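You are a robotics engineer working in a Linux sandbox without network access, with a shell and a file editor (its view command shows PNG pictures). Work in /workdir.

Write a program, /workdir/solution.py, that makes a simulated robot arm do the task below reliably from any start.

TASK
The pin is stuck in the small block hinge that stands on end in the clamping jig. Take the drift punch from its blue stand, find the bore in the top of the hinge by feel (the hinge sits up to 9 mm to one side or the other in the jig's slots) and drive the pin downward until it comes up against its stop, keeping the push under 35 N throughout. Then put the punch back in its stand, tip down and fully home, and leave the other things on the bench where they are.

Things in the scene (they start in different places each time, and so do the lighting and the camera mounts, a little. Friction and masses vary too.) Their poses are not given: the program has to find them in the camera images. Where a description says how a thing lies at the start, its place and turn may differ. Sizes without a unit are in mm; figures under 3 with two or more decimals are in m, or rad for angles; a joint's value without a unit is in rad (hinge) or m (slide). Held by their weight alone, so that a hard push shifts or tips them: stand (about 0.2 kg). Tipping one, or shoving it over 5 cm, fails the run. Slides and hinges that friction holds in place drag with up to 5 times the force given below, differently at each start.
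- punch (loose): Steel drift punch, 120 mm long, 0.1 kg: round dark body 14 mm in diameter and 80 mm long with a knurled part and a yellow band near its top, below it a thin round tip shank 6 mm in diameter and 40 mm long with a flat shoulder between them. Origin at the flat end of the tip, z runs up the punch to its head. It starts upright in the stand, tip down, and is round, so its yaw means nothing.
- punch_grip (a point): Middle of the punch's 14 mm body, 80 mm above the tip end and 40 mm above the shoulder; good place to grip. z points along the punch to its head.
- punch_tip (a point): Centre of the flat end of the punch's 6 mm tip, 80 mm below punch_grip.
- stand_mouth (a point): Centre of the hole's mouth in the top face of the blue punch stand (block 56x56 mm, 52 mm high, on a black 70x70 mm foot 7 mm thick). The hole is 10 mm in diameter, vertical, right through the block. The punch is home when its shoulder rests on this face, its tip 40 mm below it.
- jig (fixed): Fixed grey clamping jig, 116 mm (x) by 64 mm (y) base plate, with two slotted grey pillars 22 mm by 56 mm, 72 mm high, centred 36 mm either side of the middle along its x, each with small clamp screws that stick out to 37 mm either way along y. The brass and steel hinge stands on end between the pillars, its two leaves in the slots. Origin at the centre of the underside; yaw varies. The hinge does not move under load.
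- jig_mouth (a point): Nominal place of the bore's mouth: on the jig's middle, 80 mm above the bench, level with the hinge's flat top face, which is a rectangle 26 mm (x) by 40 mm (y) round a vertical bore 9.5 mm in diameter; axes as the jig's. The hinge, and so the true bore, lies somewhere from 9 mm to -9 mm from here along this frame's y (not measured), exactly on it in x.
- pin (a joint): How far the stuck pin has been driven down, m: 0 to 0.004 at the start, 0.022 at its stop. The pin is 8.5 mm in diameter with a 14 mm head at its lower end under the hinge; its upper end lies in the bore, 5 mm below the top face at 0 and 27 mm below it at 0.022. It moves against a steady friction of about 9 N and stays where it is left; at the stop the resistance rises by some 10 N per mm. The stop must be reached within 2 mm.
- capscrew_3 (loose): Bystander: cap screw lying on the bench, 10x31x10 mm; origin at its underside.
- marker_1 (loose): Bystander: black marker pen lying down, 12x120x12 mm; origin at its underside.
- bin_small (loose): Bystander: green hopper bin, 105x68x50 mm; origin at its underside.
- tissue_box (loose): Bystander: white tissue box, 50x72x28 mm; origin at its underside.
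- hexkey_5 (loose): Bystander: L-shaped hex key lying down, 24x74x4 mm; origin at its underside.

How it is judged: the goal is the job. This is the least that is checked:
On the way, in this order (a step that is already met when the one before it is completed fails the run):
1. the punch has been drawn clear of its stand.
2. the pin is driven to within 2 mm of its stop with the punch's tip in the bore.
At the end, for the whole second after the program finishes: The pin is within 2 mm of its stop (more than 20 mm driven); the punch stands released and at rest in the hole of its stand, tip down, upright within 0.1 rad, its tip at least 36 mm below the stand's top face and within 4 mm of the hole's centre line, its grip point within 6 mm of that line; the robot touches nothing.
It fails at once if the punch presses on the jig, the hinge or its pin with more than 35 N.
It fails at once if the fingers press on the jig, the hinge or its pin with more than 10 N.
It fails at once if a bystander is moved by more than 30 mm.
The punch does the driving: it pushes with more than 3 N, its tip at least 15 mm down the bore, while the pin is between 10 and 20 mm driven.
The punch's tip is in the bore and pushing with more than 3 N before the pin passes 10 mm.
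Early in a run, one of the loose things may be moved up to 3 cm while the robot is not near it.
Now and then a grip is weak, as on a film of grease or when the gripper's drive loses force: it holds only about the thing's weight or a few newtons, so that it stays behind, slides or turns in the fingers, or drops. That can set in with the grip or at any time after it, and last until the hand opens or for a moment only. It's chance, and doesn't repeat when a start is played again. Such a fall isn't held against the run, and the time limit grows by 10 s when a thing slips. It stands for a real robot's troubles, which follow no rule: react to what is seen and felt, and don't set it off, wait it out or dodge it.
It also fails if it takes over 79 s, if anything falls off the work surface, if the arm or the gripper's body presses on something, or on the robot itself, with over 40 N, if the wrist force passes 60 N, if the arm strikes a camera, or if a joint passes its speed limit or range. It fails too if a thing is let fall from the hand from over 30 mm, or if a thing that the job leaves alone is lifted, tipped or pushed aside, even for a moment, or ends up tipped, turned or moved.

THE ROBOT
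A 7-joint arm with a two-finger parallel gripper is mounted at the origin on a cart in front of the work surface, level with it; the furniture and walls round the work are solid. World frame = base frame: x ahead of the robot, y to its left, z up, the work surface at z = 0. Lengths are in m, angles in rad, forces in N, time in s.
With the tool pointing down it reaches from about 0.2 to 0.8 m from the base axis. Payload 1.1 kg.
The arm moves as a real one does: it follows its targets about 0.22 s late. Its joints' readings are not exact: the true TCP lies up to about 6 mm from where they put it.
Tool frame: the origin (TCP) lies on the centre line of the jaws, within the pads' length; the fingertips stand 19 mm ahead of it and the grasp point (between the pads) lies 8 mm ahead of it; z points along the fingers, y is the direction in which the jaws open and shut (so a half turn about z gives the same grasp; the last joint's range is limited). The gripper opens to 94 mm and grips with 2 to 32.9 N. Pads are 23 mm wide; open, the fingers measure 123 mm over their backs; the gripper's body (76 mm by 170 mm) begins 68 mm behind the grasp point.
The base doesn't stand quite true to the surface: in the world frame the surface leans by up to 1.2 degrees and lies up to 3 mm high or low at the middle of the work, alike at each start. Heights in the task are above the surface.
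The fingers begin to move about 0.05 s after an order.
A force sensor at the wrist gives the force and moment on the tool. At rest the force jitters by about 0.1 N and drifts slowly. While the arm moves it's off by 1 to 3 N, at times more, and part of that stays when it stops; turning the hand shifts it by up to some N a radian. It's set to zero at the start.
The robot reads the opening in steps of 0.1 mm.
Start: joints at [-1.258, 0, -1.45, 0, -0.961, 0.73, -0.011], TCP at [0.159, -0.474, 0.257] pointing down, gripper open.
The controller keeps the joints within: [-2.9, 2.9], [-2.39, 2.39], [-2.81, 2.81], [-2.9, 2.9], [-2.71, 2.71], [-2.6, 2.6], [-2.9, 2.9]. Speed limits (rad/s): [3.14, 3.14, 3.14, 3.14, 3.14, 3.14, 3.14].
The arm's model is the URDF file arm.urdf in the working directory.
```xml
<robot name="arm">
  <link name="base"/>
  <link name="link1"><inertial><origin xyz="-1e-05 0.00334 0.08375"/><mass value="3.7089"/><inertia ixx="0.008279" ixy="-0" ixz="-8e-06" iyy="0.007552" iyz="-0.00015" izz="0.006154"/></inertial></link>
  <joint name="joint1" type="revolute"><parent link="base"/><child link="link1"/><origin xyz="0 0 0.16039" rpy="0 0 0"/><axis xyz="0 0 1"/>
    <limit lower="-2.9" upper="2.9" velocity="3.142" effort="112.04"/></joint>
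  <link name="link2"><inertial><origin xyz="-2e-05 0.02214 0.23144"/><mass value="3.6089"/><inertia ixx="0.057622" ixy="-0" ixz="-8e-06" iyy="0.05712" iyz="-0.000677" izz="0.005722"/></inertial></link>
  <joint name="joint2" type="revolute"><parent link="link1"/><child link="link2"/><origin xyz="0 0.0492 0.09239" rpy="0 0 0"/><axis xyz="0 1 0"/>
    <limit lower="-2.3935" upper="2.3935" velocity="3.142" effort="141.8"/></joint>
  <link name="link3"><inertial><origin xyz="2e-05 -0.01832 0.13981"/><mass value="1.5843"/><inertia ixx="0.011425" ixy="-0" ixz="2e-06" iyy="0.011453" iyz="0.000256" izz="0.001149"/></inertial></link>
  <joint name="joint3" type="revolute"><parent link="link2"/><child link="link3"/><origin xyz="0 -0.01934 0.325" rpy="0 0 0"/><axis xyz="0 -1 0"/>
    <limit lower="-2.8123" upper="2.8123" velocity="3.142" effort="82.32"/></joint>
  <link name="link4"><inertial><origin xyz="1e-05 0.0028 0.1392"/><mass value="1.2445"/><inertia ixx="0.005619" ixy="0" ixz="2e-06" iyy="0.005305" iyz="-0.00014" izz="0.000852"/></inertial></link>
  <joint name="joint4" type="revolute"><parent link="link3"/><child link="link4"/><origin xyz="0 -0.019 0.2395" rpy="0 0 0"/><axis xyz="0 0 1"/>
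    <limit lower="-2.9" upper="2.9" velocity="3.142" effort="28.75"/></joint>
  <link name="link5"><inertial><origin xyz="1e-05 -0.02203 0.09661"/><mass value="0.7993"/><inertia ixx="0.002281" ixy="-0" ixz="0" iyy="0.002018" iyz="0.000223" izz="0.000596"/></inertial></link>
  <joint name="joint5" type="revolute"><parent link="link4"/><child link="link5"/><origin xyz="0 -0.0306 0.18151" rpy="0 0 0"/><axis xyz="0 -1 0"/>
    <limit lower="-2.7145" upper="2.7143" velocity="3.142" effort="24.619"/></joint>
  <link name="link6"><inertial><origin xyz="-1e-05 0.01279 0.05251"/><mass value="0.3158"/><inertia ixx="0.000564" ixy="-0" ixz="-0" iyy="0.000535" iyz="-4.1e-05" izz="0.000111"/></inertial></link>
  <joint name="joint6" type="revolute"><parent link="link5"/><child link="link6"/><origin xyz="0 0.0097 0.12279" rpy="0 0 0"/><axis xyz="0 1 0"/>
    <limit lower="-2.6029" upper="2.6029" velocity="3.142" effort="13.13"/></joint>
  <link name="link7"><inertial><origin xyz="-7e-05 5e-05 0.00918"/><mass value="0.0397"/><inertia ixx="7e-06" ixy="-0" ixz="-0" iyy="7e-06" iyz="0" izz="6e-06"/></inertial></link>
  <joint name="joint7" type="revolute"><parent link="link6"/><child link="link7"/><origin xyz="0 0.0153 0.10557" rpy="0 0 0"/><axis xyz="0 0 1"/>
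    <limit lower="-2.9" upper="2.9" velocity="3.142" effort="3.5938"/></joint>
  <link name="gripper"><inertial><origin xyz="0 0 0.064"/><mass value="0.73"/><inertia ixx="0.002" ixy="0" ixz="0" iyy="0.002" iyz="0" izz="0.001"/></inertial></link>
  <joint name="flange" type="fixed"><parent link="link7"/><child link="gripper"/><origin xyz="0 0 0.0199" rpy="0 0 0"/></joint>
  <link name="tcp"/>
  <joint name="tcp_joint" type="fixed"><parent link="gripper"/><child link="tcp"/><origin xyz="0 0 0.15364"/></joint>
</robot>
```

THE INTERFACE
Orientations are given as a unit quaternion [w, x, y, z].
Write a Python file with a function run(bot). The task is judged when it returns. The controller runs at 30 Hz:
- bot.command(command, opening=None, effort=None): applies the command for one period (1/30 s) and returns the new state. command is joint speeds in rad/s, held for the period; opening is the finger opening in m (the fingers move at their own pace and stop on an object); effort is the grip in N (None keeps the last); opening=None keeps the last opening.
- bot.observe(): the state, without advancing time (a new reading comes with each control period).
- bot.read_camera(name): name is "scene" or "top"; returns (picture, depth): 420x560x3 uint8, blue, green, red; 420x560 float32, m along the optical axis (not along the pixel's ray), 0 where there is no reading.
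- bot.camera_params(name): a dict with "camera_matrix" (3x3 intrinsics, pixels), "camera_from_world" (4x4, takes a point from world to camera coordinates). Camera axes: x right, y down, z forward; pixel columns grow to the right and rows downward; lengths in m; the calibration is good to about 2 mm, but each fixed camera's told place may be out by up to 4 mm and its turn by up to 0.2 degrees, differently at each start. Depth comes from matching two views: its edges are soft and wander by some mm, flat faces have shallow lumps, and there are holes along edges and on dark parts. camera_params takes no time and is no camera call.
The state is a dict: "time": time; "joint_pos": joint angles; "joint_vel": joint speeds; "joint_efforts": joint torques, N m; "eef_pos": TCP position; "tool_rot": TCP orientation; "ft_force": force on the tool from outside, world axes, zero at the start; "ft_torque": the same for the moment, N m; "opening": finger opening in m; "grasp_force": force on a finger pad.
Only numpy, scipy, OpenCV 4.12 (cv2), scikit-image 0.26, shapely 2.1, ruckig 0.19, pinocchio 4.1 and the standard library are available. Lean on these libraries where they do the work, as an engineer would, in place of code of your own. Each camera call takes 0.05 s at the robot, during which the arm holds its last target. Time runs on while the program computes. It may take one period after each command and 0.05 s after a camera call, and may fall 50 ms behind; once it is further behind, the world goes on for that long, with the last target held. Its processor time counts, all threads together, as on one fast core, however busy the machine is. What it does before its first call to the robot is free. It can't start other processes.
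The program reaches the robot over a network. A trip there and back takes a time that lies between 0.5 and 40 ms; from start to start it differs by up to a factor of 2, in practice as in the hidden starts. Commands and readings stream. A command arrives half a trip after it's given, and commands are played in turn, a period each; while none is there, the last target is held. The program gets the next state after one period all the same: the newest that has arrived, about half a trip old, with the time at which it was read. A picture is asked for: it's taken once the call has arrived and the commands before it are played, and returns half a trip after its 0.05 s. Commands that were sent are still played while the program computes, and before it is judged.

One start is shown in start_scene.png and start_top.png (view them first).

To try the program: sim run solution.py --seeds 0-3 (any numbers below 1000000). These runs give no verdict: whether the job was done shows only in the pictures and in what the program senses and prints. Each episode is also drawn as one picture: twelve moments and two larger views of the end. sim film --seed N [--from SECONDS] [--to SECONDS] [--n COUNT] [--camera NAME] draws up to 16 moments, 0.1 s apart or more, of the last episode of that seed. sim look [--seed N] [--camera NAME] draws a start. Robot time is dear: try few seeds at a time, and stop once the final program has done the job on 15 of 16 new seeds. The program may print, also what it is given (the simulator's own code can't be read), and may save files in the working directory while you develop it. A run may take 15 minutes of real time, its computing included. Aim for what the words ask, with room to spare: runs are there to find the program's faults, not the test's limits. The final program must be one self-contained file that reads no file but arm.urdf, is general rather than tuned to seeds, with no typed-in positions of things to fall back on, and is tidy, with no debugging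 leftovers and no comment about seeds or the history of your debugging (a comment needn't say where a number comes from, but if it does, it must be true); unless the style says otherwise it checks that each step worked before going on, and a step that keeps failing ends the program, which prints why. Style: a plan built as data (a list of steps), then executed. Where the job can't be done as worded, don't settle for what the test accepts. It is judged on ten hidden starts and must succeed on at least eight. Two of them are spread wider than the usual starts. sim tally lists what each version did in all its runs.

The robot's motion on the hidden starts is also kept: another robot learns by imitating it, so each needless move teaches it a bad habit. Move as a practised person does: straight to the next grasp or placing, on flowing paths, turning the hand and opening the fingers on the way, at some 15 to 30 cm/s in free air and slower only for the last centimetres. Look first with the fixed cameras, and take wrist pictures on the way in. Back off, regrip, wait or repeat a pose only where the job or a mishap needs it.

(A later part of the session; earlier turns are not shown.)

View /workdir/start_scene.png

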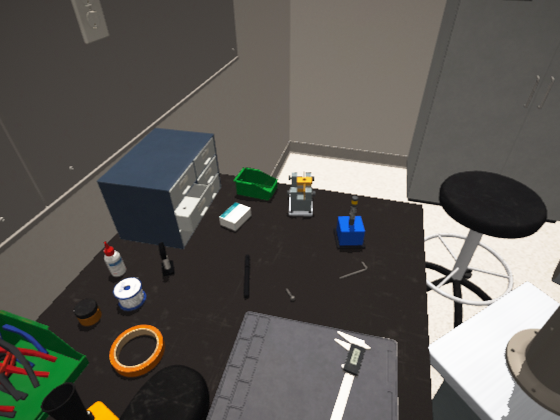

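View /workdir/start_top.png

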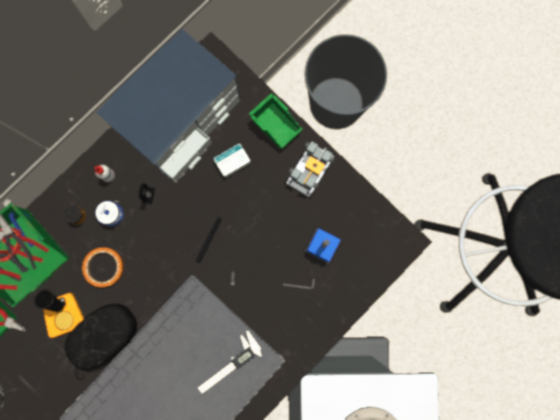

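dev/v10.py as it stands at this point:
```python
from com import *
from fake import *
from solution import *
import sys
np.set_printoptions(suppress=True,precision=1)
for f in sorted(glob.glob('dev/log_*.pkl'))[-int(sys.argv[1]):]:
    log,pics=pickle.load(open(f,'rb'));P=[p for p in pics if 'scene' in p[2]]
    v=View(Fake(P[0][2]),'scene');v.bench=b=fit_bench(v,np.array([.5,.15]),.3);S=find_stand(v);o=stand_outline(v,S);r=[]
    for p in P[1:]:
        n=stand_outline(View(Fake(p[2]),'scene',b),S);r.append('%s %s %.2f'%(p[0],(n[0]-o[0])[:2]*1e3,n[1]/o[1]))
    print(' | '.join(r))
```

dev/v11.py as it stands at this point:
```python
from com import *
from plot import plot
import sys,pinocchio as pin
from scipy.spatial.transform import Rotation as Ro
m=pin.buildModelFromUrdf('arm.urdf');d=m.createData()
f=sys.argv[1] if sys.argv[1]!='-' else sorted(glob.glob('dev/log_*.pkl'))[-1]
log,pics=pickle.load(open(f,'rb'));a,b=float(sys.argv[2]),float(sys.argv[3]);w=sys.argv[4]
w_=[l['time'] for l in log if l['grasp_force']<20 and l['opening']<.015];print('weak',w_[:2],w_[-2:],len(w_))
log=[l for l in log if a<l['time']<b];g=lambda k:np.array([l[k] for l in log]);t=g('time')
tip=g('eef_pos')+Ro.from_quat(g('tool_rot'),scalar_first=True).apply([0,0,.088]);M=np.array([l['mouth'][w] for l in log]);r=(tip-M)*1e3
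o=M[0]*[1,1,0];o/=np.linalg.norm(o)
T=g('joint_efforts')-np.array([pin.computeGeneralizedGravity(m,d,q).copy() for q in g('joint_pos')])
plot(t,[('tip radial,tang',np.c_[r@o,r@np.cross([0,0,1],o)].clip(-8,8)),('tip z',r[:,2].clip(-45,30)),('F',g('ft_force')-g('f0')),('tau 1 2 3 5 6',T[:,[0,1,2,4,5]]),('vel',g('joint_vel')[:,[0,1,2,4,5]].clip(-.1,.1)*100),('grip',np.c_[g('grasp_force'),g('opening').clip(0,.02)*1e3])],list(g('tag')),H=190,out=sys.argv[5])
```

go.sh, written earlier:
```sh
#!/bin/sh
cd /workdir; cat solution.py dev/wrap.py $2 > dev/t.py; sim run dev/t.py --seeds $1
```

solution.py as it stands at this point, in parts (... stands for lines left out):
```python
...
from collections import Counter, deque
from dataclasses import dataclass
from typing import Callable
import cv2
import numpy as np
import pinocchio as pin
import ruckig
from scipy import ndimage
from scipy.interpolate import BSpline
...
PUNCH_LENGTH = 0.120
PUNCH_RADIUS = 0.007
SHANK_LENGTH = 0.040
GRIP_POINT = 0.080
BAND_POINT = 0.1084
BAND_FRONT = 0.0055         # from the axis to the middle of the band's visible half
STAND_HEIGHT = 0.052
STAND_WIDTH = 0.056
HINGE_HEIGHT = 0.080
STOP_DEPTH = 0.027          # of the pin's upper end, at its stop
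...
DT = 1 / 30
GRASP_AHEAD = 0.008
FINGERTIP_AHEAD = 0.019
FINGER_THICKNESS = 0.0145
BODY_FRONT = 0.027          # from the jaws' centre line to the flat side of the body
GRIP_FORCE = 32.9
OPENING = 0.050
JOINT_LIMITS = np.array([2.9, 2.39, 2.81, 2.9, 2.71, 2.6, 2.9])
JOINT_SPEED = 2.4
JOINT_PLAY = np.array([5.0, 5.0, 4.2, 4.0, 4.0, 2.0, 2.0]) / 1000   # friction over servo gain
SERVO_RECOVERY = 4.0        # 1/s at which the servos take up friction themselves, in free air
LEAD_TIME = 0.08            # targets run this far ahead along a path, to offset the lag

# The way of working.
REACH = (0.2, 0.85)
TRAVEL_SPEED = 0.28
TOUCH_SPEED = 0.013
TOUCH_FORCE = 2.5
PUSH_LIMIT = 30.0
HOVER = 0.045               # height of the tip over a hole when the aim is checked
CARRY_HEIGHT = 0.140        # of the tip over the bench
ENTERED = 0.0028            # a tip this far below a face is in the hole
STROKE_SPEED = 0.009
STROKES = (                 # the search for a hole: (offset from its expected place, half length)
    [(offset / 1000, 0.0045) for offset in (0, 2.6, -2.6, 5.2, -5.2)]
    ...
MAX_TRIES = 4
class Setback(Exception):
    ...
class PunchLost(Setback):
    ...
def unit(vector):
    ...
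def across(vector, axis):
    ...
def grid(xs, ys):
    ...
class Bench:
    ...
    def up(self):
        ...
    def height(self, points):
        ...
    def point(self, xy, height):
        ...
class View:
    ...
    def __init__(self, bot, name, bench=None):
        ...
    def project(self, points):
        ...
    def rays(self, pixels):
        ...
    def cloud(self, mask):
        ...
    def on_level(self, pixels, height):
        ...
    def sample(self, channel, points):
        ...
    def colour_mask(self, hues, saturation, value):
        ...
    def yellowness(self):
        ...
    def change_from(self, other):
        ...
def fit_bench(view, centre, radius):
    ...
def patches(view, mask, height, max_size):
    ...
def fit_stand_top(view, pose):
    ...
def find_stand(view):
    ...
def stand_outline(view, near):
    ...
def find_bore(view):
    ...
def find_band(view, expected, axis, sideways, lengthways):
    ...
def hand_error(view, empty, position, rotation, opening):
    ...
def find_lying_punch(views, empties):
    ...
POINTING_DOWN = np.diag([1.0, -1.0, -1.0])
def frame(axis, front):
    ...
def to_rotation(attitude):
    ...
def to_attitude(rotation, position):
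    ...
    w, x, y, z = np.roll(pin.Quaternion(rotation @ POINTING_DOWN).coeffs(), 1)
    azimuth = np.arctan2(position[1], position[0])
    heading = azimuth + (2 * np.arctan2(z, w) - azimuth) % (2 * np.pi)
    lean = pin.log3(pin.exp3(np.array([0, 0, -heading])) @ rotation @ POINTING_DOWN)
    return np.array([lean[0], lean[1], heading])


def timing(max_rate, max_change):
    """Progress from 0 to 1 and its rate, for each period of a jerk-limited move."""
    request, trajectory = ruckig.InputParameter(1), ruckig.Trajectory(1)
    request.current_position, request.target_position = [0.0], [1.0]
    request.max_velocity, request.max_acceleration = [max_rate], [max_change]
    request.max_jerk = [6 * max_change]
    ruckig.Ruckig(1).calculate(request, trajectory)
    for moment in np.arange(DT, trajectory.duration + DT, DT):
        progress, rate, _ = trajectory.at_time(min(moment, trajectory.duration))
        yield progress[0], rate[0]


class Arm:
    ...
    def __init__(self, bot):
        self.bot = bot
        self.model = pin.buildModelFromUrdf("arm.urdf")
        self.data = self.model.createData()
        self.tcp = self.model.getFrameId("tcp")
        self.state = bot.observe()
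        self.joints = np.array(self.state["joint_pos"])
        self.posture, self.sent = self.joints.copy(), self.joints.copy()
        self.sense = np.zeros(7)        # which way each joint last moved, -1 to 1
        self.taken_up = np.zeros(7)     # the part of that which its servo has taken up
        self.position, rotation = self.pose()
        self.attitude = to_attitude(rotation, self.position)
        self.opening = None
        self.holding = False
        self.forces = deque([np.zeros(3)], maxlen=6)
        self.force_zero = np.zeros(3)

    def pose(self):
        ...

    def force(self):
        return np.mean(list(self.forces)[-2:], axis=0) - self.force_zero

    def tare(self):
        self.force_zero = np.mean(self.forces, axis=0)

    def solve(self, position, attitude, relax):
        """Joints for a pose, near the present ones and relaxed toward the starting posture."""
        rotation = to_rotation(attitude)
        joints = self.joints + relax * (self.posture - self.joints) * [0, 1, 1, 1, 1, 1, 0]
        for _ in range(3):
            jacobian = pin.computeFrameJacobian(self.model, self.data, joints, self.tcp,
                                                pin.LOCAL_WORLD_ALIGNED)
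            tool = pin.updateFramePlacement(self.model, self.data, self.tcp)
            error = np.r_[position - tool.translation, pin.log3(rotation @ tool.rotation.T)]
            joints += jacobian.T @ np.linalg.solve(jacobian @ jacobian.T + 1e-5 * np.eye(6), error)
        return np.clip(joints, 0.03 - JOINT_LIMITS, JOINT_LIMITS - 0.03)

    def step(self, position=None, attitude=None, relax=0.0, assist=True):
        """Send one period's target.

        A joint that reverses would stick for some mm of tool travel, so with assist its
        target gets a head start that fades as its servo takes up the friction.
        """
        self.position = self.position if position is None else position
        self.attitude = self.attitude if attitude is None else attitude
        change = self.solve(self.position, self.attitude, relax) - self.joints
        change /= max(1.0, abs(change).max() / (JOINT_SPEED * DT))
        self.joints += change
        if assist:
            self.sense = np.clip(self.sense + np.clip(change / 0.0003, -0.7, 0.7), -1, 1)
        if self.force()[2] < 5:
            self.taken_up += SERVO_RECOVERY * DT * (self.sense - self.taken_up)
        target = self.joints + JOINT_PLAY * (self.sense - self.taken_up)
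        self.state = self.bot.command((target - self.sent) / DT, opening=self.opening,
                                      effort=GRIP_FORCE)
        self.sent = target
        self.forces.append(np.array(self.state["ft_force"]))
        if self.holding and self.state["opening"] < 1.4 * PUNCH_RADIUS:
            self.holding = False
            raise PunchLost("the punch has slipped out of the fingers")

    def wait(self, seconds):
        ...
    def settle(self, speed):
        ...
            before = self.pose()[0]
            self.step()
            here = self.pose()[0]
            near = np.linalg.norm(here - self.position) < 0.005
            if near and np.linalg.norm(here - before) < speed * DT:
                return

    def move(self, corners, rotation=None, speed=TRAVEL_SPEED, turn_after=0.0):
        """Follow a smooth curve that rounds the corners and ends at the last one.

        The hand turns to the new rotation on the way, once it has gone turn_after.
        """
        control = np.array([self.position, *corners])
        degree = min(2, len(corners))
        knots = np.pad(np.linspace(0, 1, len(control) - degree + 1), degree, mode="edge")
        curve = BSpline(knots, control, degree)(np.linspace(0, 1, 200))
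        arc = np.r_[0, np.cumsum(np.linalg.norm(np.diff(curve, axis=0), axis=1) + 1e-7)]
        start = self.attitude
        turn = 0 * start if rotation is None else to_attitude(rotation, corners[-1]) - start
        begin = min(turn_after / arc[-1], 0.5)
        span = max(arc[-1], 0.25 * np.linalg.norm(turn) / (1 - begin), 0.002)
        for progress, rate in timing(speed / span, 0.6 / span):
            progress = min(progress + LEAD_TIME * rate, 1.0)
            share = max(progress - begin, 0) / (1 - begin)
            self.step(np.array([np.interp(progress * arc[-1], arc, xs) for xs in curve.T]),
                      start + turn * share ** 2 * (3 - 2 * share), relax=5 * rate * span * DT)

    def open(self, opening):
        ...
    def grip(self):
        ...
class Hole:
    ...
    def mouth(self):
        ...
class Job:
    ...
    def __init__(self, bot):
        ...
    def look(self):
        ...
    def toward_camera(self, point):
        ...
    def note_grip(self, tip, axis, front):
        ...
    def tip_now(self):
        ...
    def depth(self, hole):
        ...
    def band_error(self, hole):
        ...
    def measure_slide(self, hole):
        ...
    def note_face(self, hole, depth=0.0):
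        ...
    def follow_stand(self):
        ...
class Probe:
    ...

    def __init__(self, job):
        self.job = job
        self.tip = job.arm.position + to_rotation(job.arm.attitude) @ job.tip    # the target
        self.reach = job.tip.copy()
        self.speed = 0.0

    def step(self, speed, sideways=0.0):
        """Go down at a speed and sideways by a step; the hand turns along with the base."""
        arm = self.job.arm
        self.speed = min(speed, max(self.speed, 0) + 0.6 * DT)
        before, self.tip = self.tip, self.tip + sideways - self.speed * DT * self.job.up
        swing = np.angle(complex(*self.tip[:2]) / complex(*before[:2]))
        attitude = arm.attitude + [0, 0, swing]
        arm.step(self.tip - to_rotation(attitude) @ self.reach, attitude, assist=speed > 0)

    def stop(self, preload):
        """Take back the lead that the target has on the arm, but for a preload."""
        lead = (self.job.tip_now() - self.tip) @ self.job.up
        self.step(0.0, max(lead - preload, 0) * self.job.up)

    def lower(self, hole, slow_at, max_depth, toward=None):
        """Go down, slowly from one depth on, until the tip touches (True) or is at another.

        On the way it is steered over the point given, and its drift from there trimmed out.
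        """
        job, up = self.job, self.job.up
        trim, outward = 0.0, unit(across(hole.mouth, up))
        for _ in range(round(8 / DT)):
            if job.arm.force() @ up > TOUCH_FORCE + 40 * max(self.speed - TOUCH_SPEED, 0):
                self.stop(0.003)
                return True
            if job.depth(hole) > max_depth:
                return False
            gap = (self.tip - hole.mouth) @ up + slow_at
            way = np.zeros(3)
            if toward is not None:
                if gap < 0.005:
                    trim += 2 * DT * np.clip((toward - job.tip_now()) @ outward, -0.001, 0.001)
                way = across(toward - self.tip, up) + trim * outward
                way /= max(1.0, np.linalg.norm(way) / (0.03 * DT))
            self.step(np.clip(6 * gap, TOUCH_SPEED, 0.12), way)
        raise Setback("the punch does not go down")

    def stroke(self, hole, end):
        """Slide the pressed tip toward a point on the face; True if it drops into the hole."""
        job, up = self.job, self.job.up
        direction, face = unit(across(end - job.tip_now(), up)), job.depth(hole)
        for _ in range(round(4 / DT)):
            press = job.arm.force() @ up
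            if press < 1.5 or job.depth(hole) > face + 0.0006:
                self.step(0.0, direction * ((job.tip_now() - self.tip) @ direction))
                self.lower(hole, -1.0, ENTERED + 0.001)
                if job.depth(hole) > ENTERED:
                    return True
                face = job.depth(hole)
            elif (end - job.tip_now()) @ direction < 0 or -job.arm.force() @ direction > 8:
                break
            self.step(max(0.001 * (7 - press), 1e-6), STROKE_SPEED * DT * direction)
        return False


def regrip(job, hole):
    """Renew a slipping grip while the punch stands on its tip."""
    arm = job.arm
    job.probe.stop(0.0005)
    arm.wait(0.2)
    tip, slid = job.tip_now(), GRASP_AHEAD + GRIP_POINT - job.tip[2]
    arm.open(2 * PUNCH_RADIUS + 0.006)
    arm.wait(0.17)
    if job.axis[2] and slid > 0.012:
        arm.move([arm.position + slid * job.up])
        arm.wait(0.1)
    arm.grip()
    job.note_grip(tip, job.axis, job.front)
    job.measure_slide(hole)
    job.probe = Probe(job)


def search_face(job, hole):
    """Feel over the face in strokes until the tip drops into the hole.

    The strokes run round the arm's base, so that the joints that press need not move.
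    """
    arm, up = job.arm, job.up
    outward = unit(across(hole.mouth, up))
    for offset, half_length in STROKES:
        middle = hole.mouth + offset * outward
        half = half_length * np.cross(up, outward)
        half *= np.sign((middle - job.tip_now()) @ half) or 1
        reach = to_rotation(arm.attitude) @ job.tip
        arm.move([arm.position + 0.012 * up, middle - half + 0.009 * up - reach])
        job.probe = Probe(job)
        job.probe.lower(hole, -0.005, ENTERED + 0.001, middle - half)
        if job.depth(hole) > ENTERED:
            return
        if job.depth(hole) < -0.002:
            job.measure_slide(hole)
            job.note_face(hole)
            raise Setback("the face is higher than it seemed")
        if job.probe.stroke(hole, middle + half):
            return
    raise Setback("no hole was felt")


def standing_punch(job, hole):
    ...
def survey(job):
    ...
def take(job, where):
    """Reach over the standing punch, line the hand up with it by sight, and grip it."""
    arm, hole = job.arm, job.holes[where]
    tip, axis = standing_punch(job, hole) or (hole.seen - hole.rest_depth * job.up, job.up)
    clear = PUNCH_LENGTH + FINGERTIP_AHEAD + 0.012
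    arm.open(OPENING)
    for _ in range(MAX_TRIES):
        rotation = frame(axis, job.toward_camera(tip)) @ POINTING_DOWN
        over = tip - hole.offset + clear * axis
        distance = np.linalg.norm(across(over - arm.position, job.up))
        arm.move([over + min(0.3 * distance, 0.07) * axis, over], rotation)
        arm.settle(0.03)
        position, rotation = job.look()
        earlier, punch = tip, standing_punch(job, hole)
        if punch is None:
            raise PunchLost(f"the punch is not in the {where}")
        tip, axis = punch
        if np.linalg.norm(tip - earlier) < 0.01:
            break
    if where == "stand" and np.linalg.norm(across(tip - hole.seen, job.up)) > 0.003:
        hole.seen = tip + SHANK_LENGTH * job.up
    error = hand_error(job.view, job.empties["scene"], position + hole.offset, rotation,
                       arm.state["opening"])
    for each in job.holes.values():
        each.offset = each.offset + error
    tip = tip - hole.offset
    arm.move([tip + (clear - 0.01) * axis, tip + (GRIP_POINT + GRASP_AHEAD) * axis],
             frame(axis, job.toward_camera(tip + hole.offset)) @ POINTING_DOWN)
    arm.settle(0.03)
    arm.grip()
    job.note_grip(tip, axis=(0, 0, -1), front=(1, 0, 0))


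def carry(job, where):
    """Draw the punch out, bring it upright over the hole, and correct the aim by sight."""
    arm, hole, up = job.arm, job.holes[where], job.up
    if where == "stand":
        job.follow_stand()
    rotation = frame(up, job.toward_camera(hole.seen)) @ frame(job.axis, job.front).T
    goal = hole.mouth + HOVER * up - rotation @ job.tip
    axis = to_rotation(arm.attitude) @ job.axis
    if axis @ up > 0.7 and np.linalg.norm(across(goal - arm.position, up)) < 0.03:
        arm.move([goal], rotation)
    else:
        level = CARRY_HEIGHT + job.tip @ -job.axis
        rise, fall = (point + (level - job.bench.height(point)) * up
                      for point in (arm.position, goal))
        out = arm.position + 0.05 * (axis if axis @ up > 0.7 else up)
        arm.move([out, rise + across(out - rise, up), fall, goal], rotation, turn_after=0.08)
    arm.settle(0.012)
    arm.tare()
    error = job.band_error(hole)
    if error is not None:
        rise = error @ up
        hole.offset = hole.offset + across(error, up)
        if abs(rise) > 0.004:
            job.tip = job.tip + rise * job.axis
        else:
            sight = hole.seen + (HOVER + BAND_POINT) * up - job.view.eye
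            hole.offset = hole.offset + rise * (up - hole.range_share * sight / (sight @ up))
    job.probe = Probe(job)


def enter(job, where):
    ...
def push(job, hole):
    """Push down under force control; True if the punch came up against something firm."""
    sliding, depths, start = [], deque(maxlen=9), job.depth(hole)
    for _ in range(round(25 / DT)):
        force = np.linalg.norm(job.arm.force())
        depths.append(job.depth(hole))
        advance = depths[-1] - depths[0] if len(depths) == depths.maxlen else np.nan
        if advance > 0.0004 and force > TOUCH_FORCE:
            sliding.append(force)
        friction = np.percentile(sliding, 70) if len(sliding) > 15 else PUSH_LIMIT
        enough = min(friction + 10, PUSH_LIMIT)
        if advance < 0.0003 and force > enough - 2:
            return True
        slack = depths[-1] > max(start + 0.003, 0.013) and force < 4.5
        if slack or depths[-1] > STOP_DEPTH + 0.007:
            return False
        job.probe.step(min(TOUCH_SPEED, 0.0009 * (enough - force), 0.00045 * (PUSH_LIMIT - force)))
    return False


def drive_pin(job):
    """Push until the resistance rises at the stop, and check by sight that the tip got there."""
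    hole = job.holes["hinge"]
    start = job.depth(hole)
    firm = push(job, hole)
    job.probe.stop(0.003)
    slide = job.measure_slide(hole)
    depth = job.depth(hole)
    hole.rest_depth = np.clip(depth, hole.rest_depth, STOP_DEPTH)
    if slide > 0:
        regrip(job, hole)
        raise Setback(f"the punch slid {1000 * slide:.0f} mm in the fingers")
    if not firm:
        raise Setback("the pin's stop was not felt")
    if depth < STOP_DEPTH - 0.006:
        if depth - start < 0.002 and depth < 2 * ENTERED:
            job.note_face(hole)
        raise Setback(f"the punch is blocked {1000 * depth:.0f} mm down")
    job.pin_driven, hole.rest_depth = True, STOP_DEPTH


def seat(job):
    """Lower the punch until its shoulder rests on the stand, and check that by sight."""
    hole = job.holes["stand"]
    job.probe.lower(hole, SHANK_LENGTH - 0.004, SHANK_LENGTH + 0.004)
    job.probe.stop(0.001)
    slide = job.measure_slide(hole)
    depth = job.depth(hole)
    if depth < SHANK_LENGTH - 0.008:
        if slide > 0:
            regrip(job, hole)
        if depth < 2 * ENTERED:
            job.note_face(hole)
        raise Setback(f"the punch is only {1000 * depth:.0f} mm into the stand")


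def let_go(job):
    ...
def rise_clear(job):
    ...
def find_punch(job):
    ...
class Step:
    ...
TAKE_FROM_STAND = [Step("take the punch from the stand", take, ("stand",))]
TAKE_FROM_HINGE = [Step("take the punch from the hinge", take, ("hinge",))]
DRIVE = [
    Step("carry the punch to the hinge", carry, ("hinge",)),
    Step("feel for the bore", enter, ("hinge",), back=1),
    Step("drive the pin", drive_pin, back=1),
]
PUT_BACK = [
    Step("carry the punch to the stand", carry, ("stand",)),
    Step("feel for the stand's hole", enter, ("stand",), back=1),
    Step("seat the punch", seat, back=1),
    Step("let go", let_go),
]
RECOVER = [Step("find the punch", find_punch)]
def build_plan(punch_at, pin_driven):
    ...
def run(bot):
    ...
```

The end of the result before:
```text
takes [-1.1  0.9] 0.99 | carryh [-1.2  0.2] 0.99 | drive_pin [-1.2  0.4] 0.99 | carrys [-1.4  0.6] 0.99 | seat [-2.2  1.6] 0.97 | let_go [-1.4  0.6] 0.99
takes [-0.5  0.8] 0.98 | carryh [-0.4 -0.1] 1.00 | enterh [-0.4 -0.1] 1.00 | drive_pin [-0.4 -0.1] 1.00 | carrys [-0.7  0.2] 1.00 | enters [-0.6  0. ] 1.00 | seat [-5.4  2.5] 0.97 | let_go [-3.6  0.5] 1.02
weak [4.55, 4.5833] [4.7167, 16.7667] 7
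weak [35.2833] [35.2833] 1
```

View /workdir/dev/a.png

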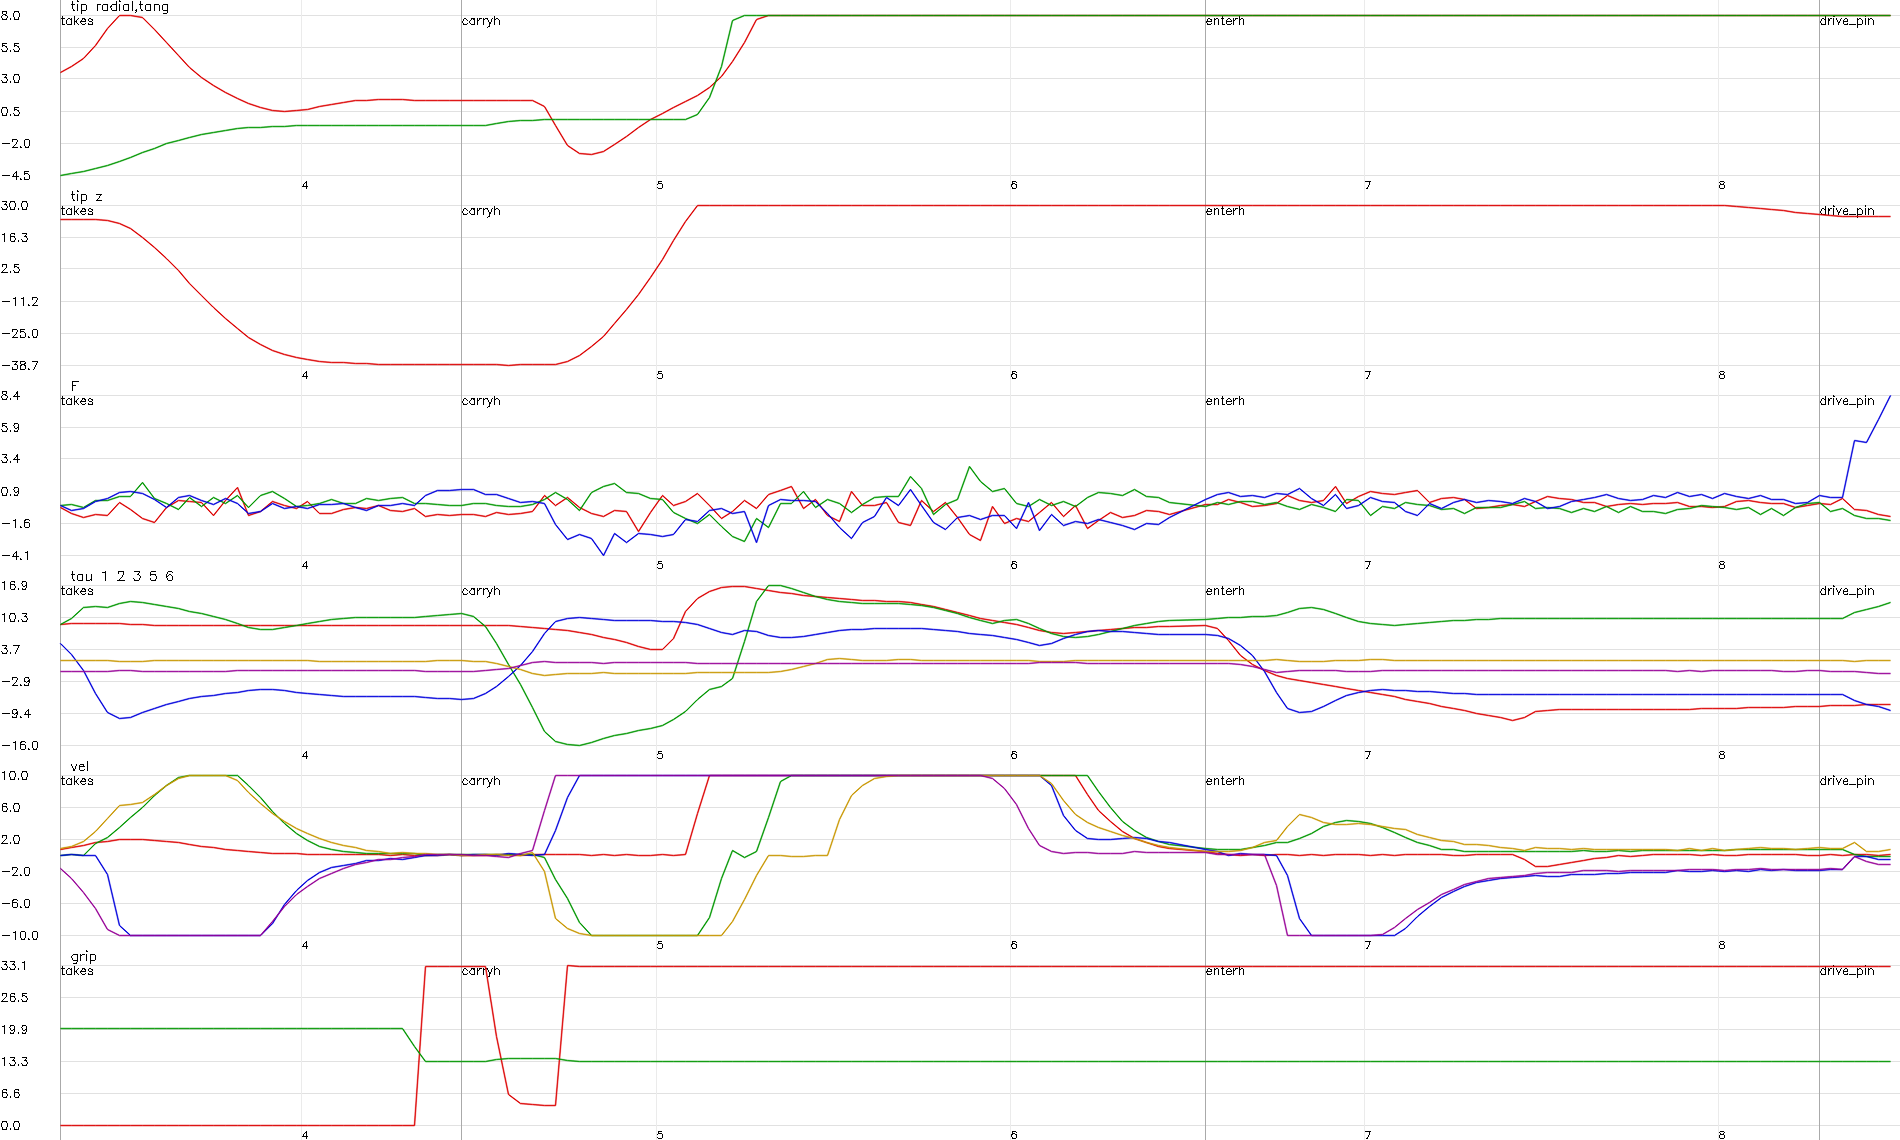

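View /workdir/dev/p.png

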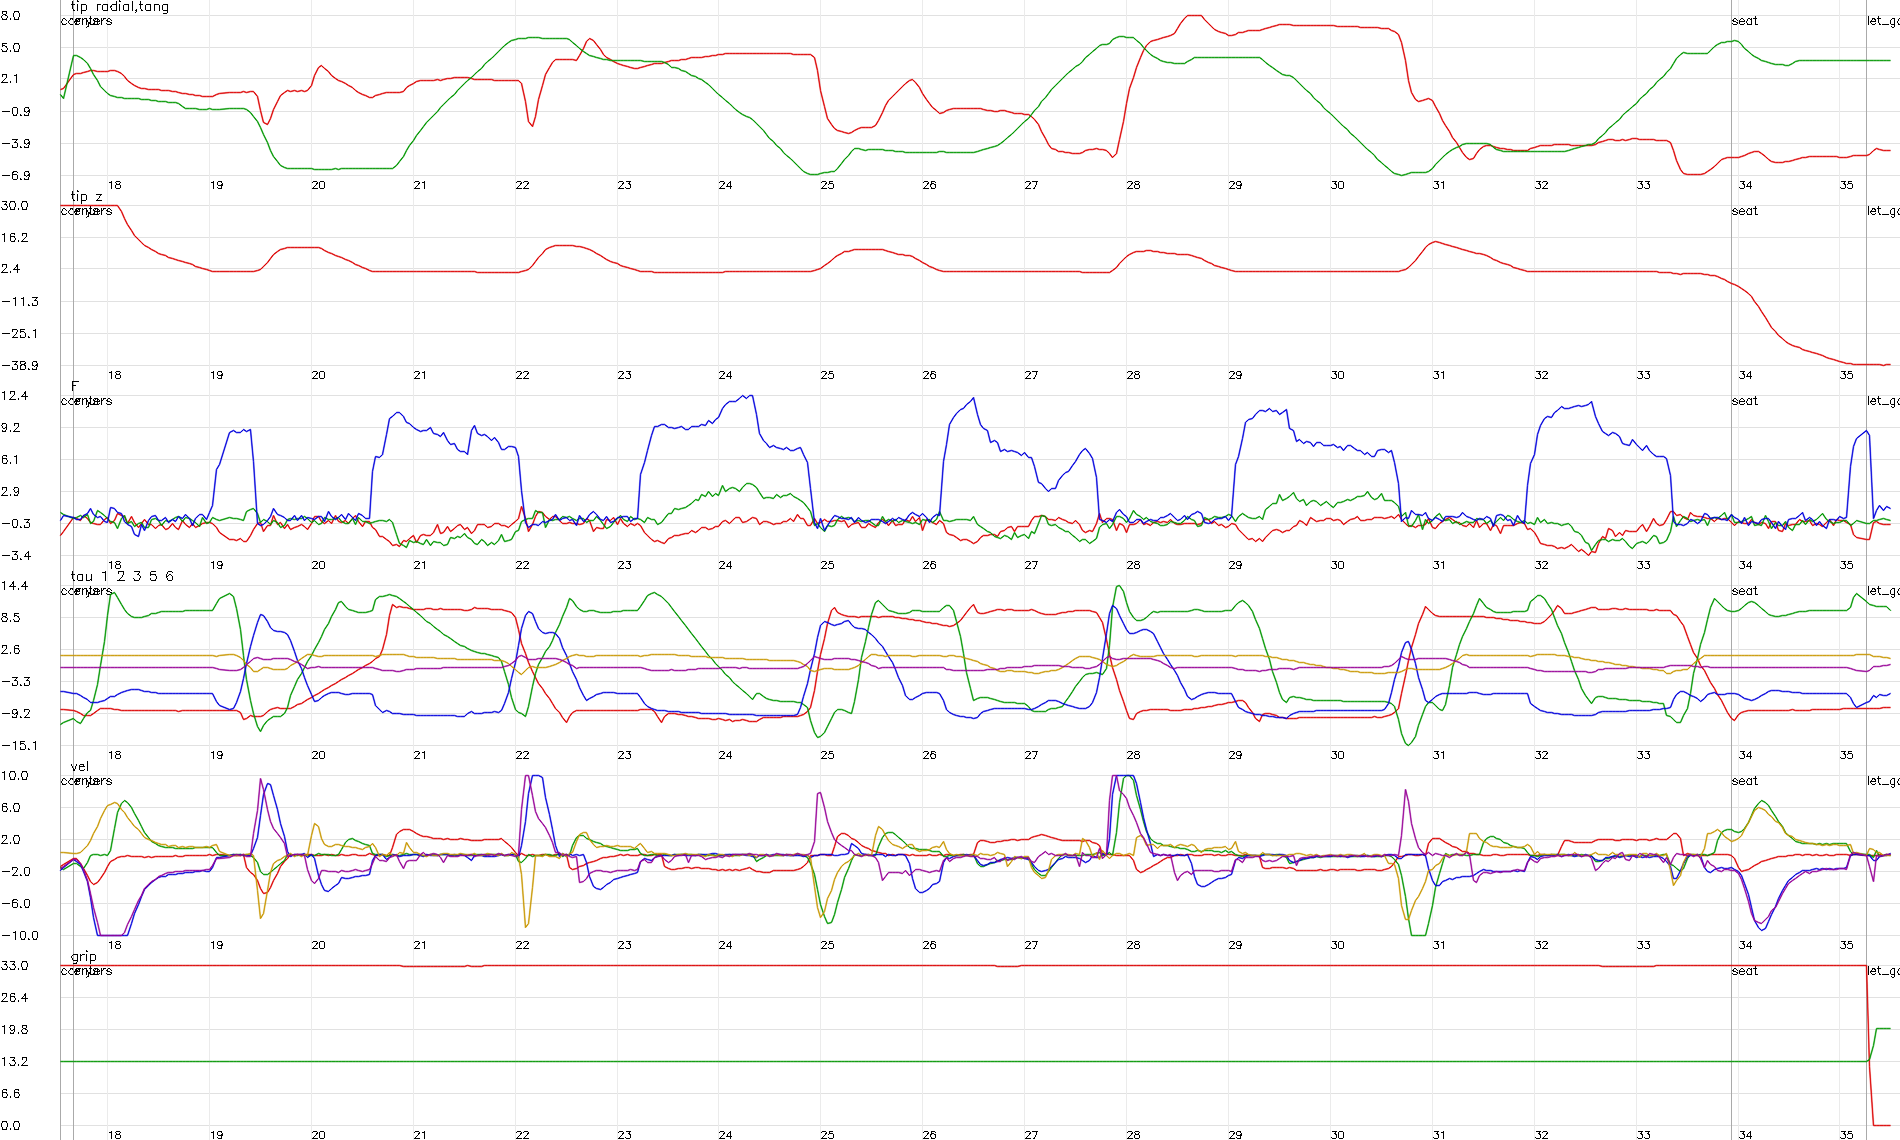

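```bash
cd /workdir; head -10 dev/ed1.py > dev/edlib.py; sed -i '$d' dev/edlib.py; cat dev/edlib.py > dev/ed2.py; cat >> dev/ed2.py <<'E'
between("def timing(","class Arm",'''def timing(length, speed, gentle):
    """Distance and speed, period by period, of a jerk-limited move with a gentle first part."""
    generator = ruckig.Ruckig(1, DT)
    request, answer = ruckig.InputParameter(1), ruckig.OutputParameter(1)
    request.current_position, request.target_position = [0.0], [length]
    request.max_velocity = [speed]
    result = ruckig.Result.Working
    while result == ruckig.Result.Working:
        limits = (0.18, 0.6) if request.current_position[0] < gentle else (0.6, 3.0)
        request.max_acceleration, request.max_jerk = [limits[0]], [limits[1]]
        result = generator.update(request, answer)
        answer.pass_to_input(request)
        yield answer.new_position[0], answer.new_velocity[0]


''')
rep("""speed=TRAVEL_SPEED, turn_after=0.0):""","""turn_after=0.0, gentle=0.0):""")
rep("""once it has gone turn_after.
""","""once it has gone turn_after. Over the
        gentle distance it gathers speed slowly, which keeps it closer to its line.
""")
rep("""        for progress, rate in timing(speed / span, 0.6 / span):
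            progress = min(progress + LEAD_TIME * rate, 1.0)""","""        for distance, speed in timing(span, TRAVEL_SPEED, gentle):
            progress = min((distance + LEAD_TIME * speed) / span, 1.0)""")
rep("relax=5 * rate * span * DT","relax=5 * speed * DT")
rep("rotation, turn_after=0.08)","rotation,\n                 turn_after=0.08, gentle=0.025)")
rep("np.array([5.0, 5.0, 4.2, 4.0, 4.0, 2.0, 2.0])","np.array([5.0, 5.5, 4.6, 4.0, 3.5, 1.5, 1.5])")
rep("""relax=0.0, assist=True):""","""relax=0.0, assist=slice(None)):""")
rep("""so with assist its
        target gets a head start that fades as its servo takes up the friction.""","""so the targets of the
        joints to assist get a head start, which fades as their servos take up the friction.""")
rep("""        if assist:
            self.sense = np.clip(self.sense + np.clip(change / 0.0003, -0.7, 0.7), -1, 1)
""","""        self.sense[assist] = np.clip(self.sense + np.clip(change / 0.0002, -1, 1), -1, 1)[assist]
""")
rep("""def step(self, speed, sideways=0.0):""","""def step(self, speed, sideways=0.0, assist=slice(None)):""")
rep("attitude, assist=speed > 0)","attitude, assist=assist)")
rep("self.step(0.0, max(lead - preload, 0) * self.job.up)","self.step(0.0, max(lead - preload, 0) * self.job.up, assist=[])")
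between("    def stroke(","def regrip",'''    def stroke(self, hole, way):
        """Slide the pressed tip this way over the face; True if it drops into the hole."""
        job, up = self.job, self.job.up
        direction, end, face = unit(way), job.tip_now() + way, job.depth(hole)
        for _ in range(round(4 / DT)):
            press = job.arm.force() @ up
            if press < 1.5 or job.depth(hole) > face + 0.0006:
                self.step(0.0, direction * ((job.tip_now() - self.tip) @ direction), assist=[])
                self.lower(hole, -1.0, ENTERED + 0.001)
                if job.depth(hole) > ENTERED:
                    return True
                face = job.depth(hole)
            elif (end - job.tip_now()) @ direction < 0 or -job.arm.force() @ direction > 8:
                break
            self.step(max(0.001 * (7 - press), 0), STROKE_SPEED * DT * direction, assist=[0])
        return False


''')
rep("job.probe.stroke(hole, middle + half)","job.probe.stroke(hole, 2 * half)")
rep("""        arm.move([arm.position + 0.012 * up, middle - half + 0.009 * up - reach])
        job.probe = Probe(job)
        job.probe.lower(hole, -0.005, ENTERED + 0.001, middle - half)""","""        arm.move([arm.position + 0.013 * up, middle - half + 0.009 * up - reach])
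        job.probe = Probe(job)
        job.probe.lower(hole, -0.009, ENTERED + 0.001, middle - half)""")
rep("""        job.probe.step(min(TOUCH_SPEED, 0.0009 * (enough - force), 0.00045 * (PUSH_LIMIT - force)))""",
"""        speed = min(TOUCH_SPEED, 0.0009 * (enough - force), 0.00045 * (PUSH_LIMIT - force))
        job.probe.step(speed, assist=slice(None) if speed > 0 else [])""")
rep("""        if slack or depths[-1] > STOP_DEPTH + 0.007:""","""        if slack or job.arm.grip_is_weak() or depths[-1] > STOP_DEPTH + 0.007:""")
rep("""    if slide > 0:
        regrip(job, hole)
        raise Setback(f"the punch slid {1000 * slide:.0f} mm in the fingers")""","""    if slide > 0 or job.arm.grip_is_weak():
        regrip(job, hole)
        raise Setback(f"the grip gave way and the punch slid {1000 * slide:.0f} mm")""")
rep("""        self.force_zero = np.zeros(3)
""","""        self.force_zero = np.zeros(3)
        self.grips = deque([0.0], maxlen=10)
""")
rep("""        if self.holding and self.state""","""        self.grips.append(self.state["grasp_force"])
        if self.holding and self.state""")
rep("""    def solve(self""","""    def grip_is_weak(self):
        return max(self.grips) < GRIP_FORCE / 2

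    def solve(self""")
rep("""    arm.grip()
    job.note_grip(tip, axis=(0, 0, -1), front=(1, 0, 0))""","""    arm.grip()
    job.note_grip(tip, axis=(0, 0, -1), front=(1, 0, 0))
    if arm.grip_is_weak():
        job.probe = Probe(job)
        regrip(job, hole)""")
rep("""    gap < 0.005:""" if 0 else "if gap < 0.005:","if gap < 0.004:")
open('solution.py','w').write(s)
E
python dev/ed2.py; cat > dev/drop.py <<'E'
def inject(s,o,e):
    t=s.job.arm.state['time']
    if s.tag=='carryh' and s.fault is None and t-s.t0>1.55: s.fault=t
    if s.fault and t-s.fault<.25: return .018,e
    return o,e
E
dev/go.sh 5 dev/miss.py;  python dev/v10.py 1; python dev/v11.py - 3.5 40 stand dev/p.png; dev/go.sh 6-7 dev/drop.py
```

View /workdir/dev/p.png

```text
seed 5: ran (19.33 s, 0.67 s of it while the program computed)
  peaks (forces smoothed over 0.04 s; joint_speed as a share of its limit): {'wrist_N': 27.06, 'joint_speed': 0.24}
  printed:
    drive the pin: the fingers closed to 0.5 mm, not on the punch
    find the punch: the punch is nowhere to be seen
    find the punch: the punch is nowhere to be seen
    find the punch: the punch is nowhere to be seen
    find the punch: the punch is nowhere to be seen
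    Giving up: 'find the punch' failed 4 times.
    hand[-3.6  2.3] | takes@4.5  | band[-0.4  0.2] | carryh@7.3  | band[3.6 0.8] | SEARCH | enterh@11.7 [-0.  -0.5 -3.6] F1/6 | band[3.3 7.8] | drive_pin@13.8 [1.7 0.1 7.6] F15/29 | find_punch@16.8  | find_punch@17.1  | find_punch@17.3  | find_punch@17.6  log_1799220114856223.pkl mingrip 0
seed 5 drawn, picture: /workdir/pics/film_12_5.png
1 run
takes [-0.2  0.2] 1.00 | carryh [-0.4 -0.1] 1.01 | enterh [-0.4 -0.1] 1.01 | drive_pin [-0.3 -0.1] 1.01 | find_punch [-0.4 -0.1] 1.01 | find_punch [-0.4 -0.1] 1.01 | find_punch [-0.3 -0.1] 1.01 | find_punch [-0.4 -0.1] 1.01 | find_punch [-0.4 -0.1] 1.01 | find_punch [-0.4 -0.1] 1.01 | find_punch [-0.4 -0.1] 1.01 | find_punch [-0.4 -0.1] 1.01
weak [13.4083, 13.6417] [13.9667, 14.0] 11
seed 6: ran (11.71 s, 0.52 s of it while the program computed)
  peaks (forces smoothed over 0.04 s; joint_speed as a share of its limit): {'wrist_N': 1.85, 'joint_speed': 0.24}
  printed:
    carry the punch to the hinge: the punch has slipped out of the fingers
    find the punch: the punch is nowhere to be seen
    find the punch: the punch is nowhere to be seen
    find the punch: the punch is nowhere to be seen
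    find the punch: the punch is nowhere to be seen
    Giving up: 'find the punch' failed 4 times.
    hand[-5.7  0.3] | takes@4.7  | carryh@6.6  | find_punch@9.5  | find_punch@9.7  | find_punch@10.0  | find_punch@10.2  log_1799220210691810.pkl mingrip 0
seed 7: ran (11.94 s, 0.45 s of it while the program computed)
  peaks (forces smoothed over 0.04 s; joint_speed as a share of its limit): {'wrist_N': 1.73, 'joint_speed': 0.25}
  printed:
    carry the punch to the hinge: the punch has slipped out of the fingers
    find the punch: the punch is nowhere to be seen
    find the punch: the punch is nowhere to be seen
    find the punch: the punch is nowhere to be seen
    find the punch: the punch is nowhere to be seen
    Giving up: 'find the punch' failed 4 times.
    hand[-1.8 -0.7] | takes@5.0  | carryh@7.0  | find_punch@9.8  | find_punch@10.1  | find_punch@10.3  | find_punch@10.6  log_1799220216475472.pkl mingrip 0
seed 6 drawn, picture: /workdir/pics/film_14_6.png
seed 7 drawn, picture: /workdir/pics/film_14_7.png
2 run
```

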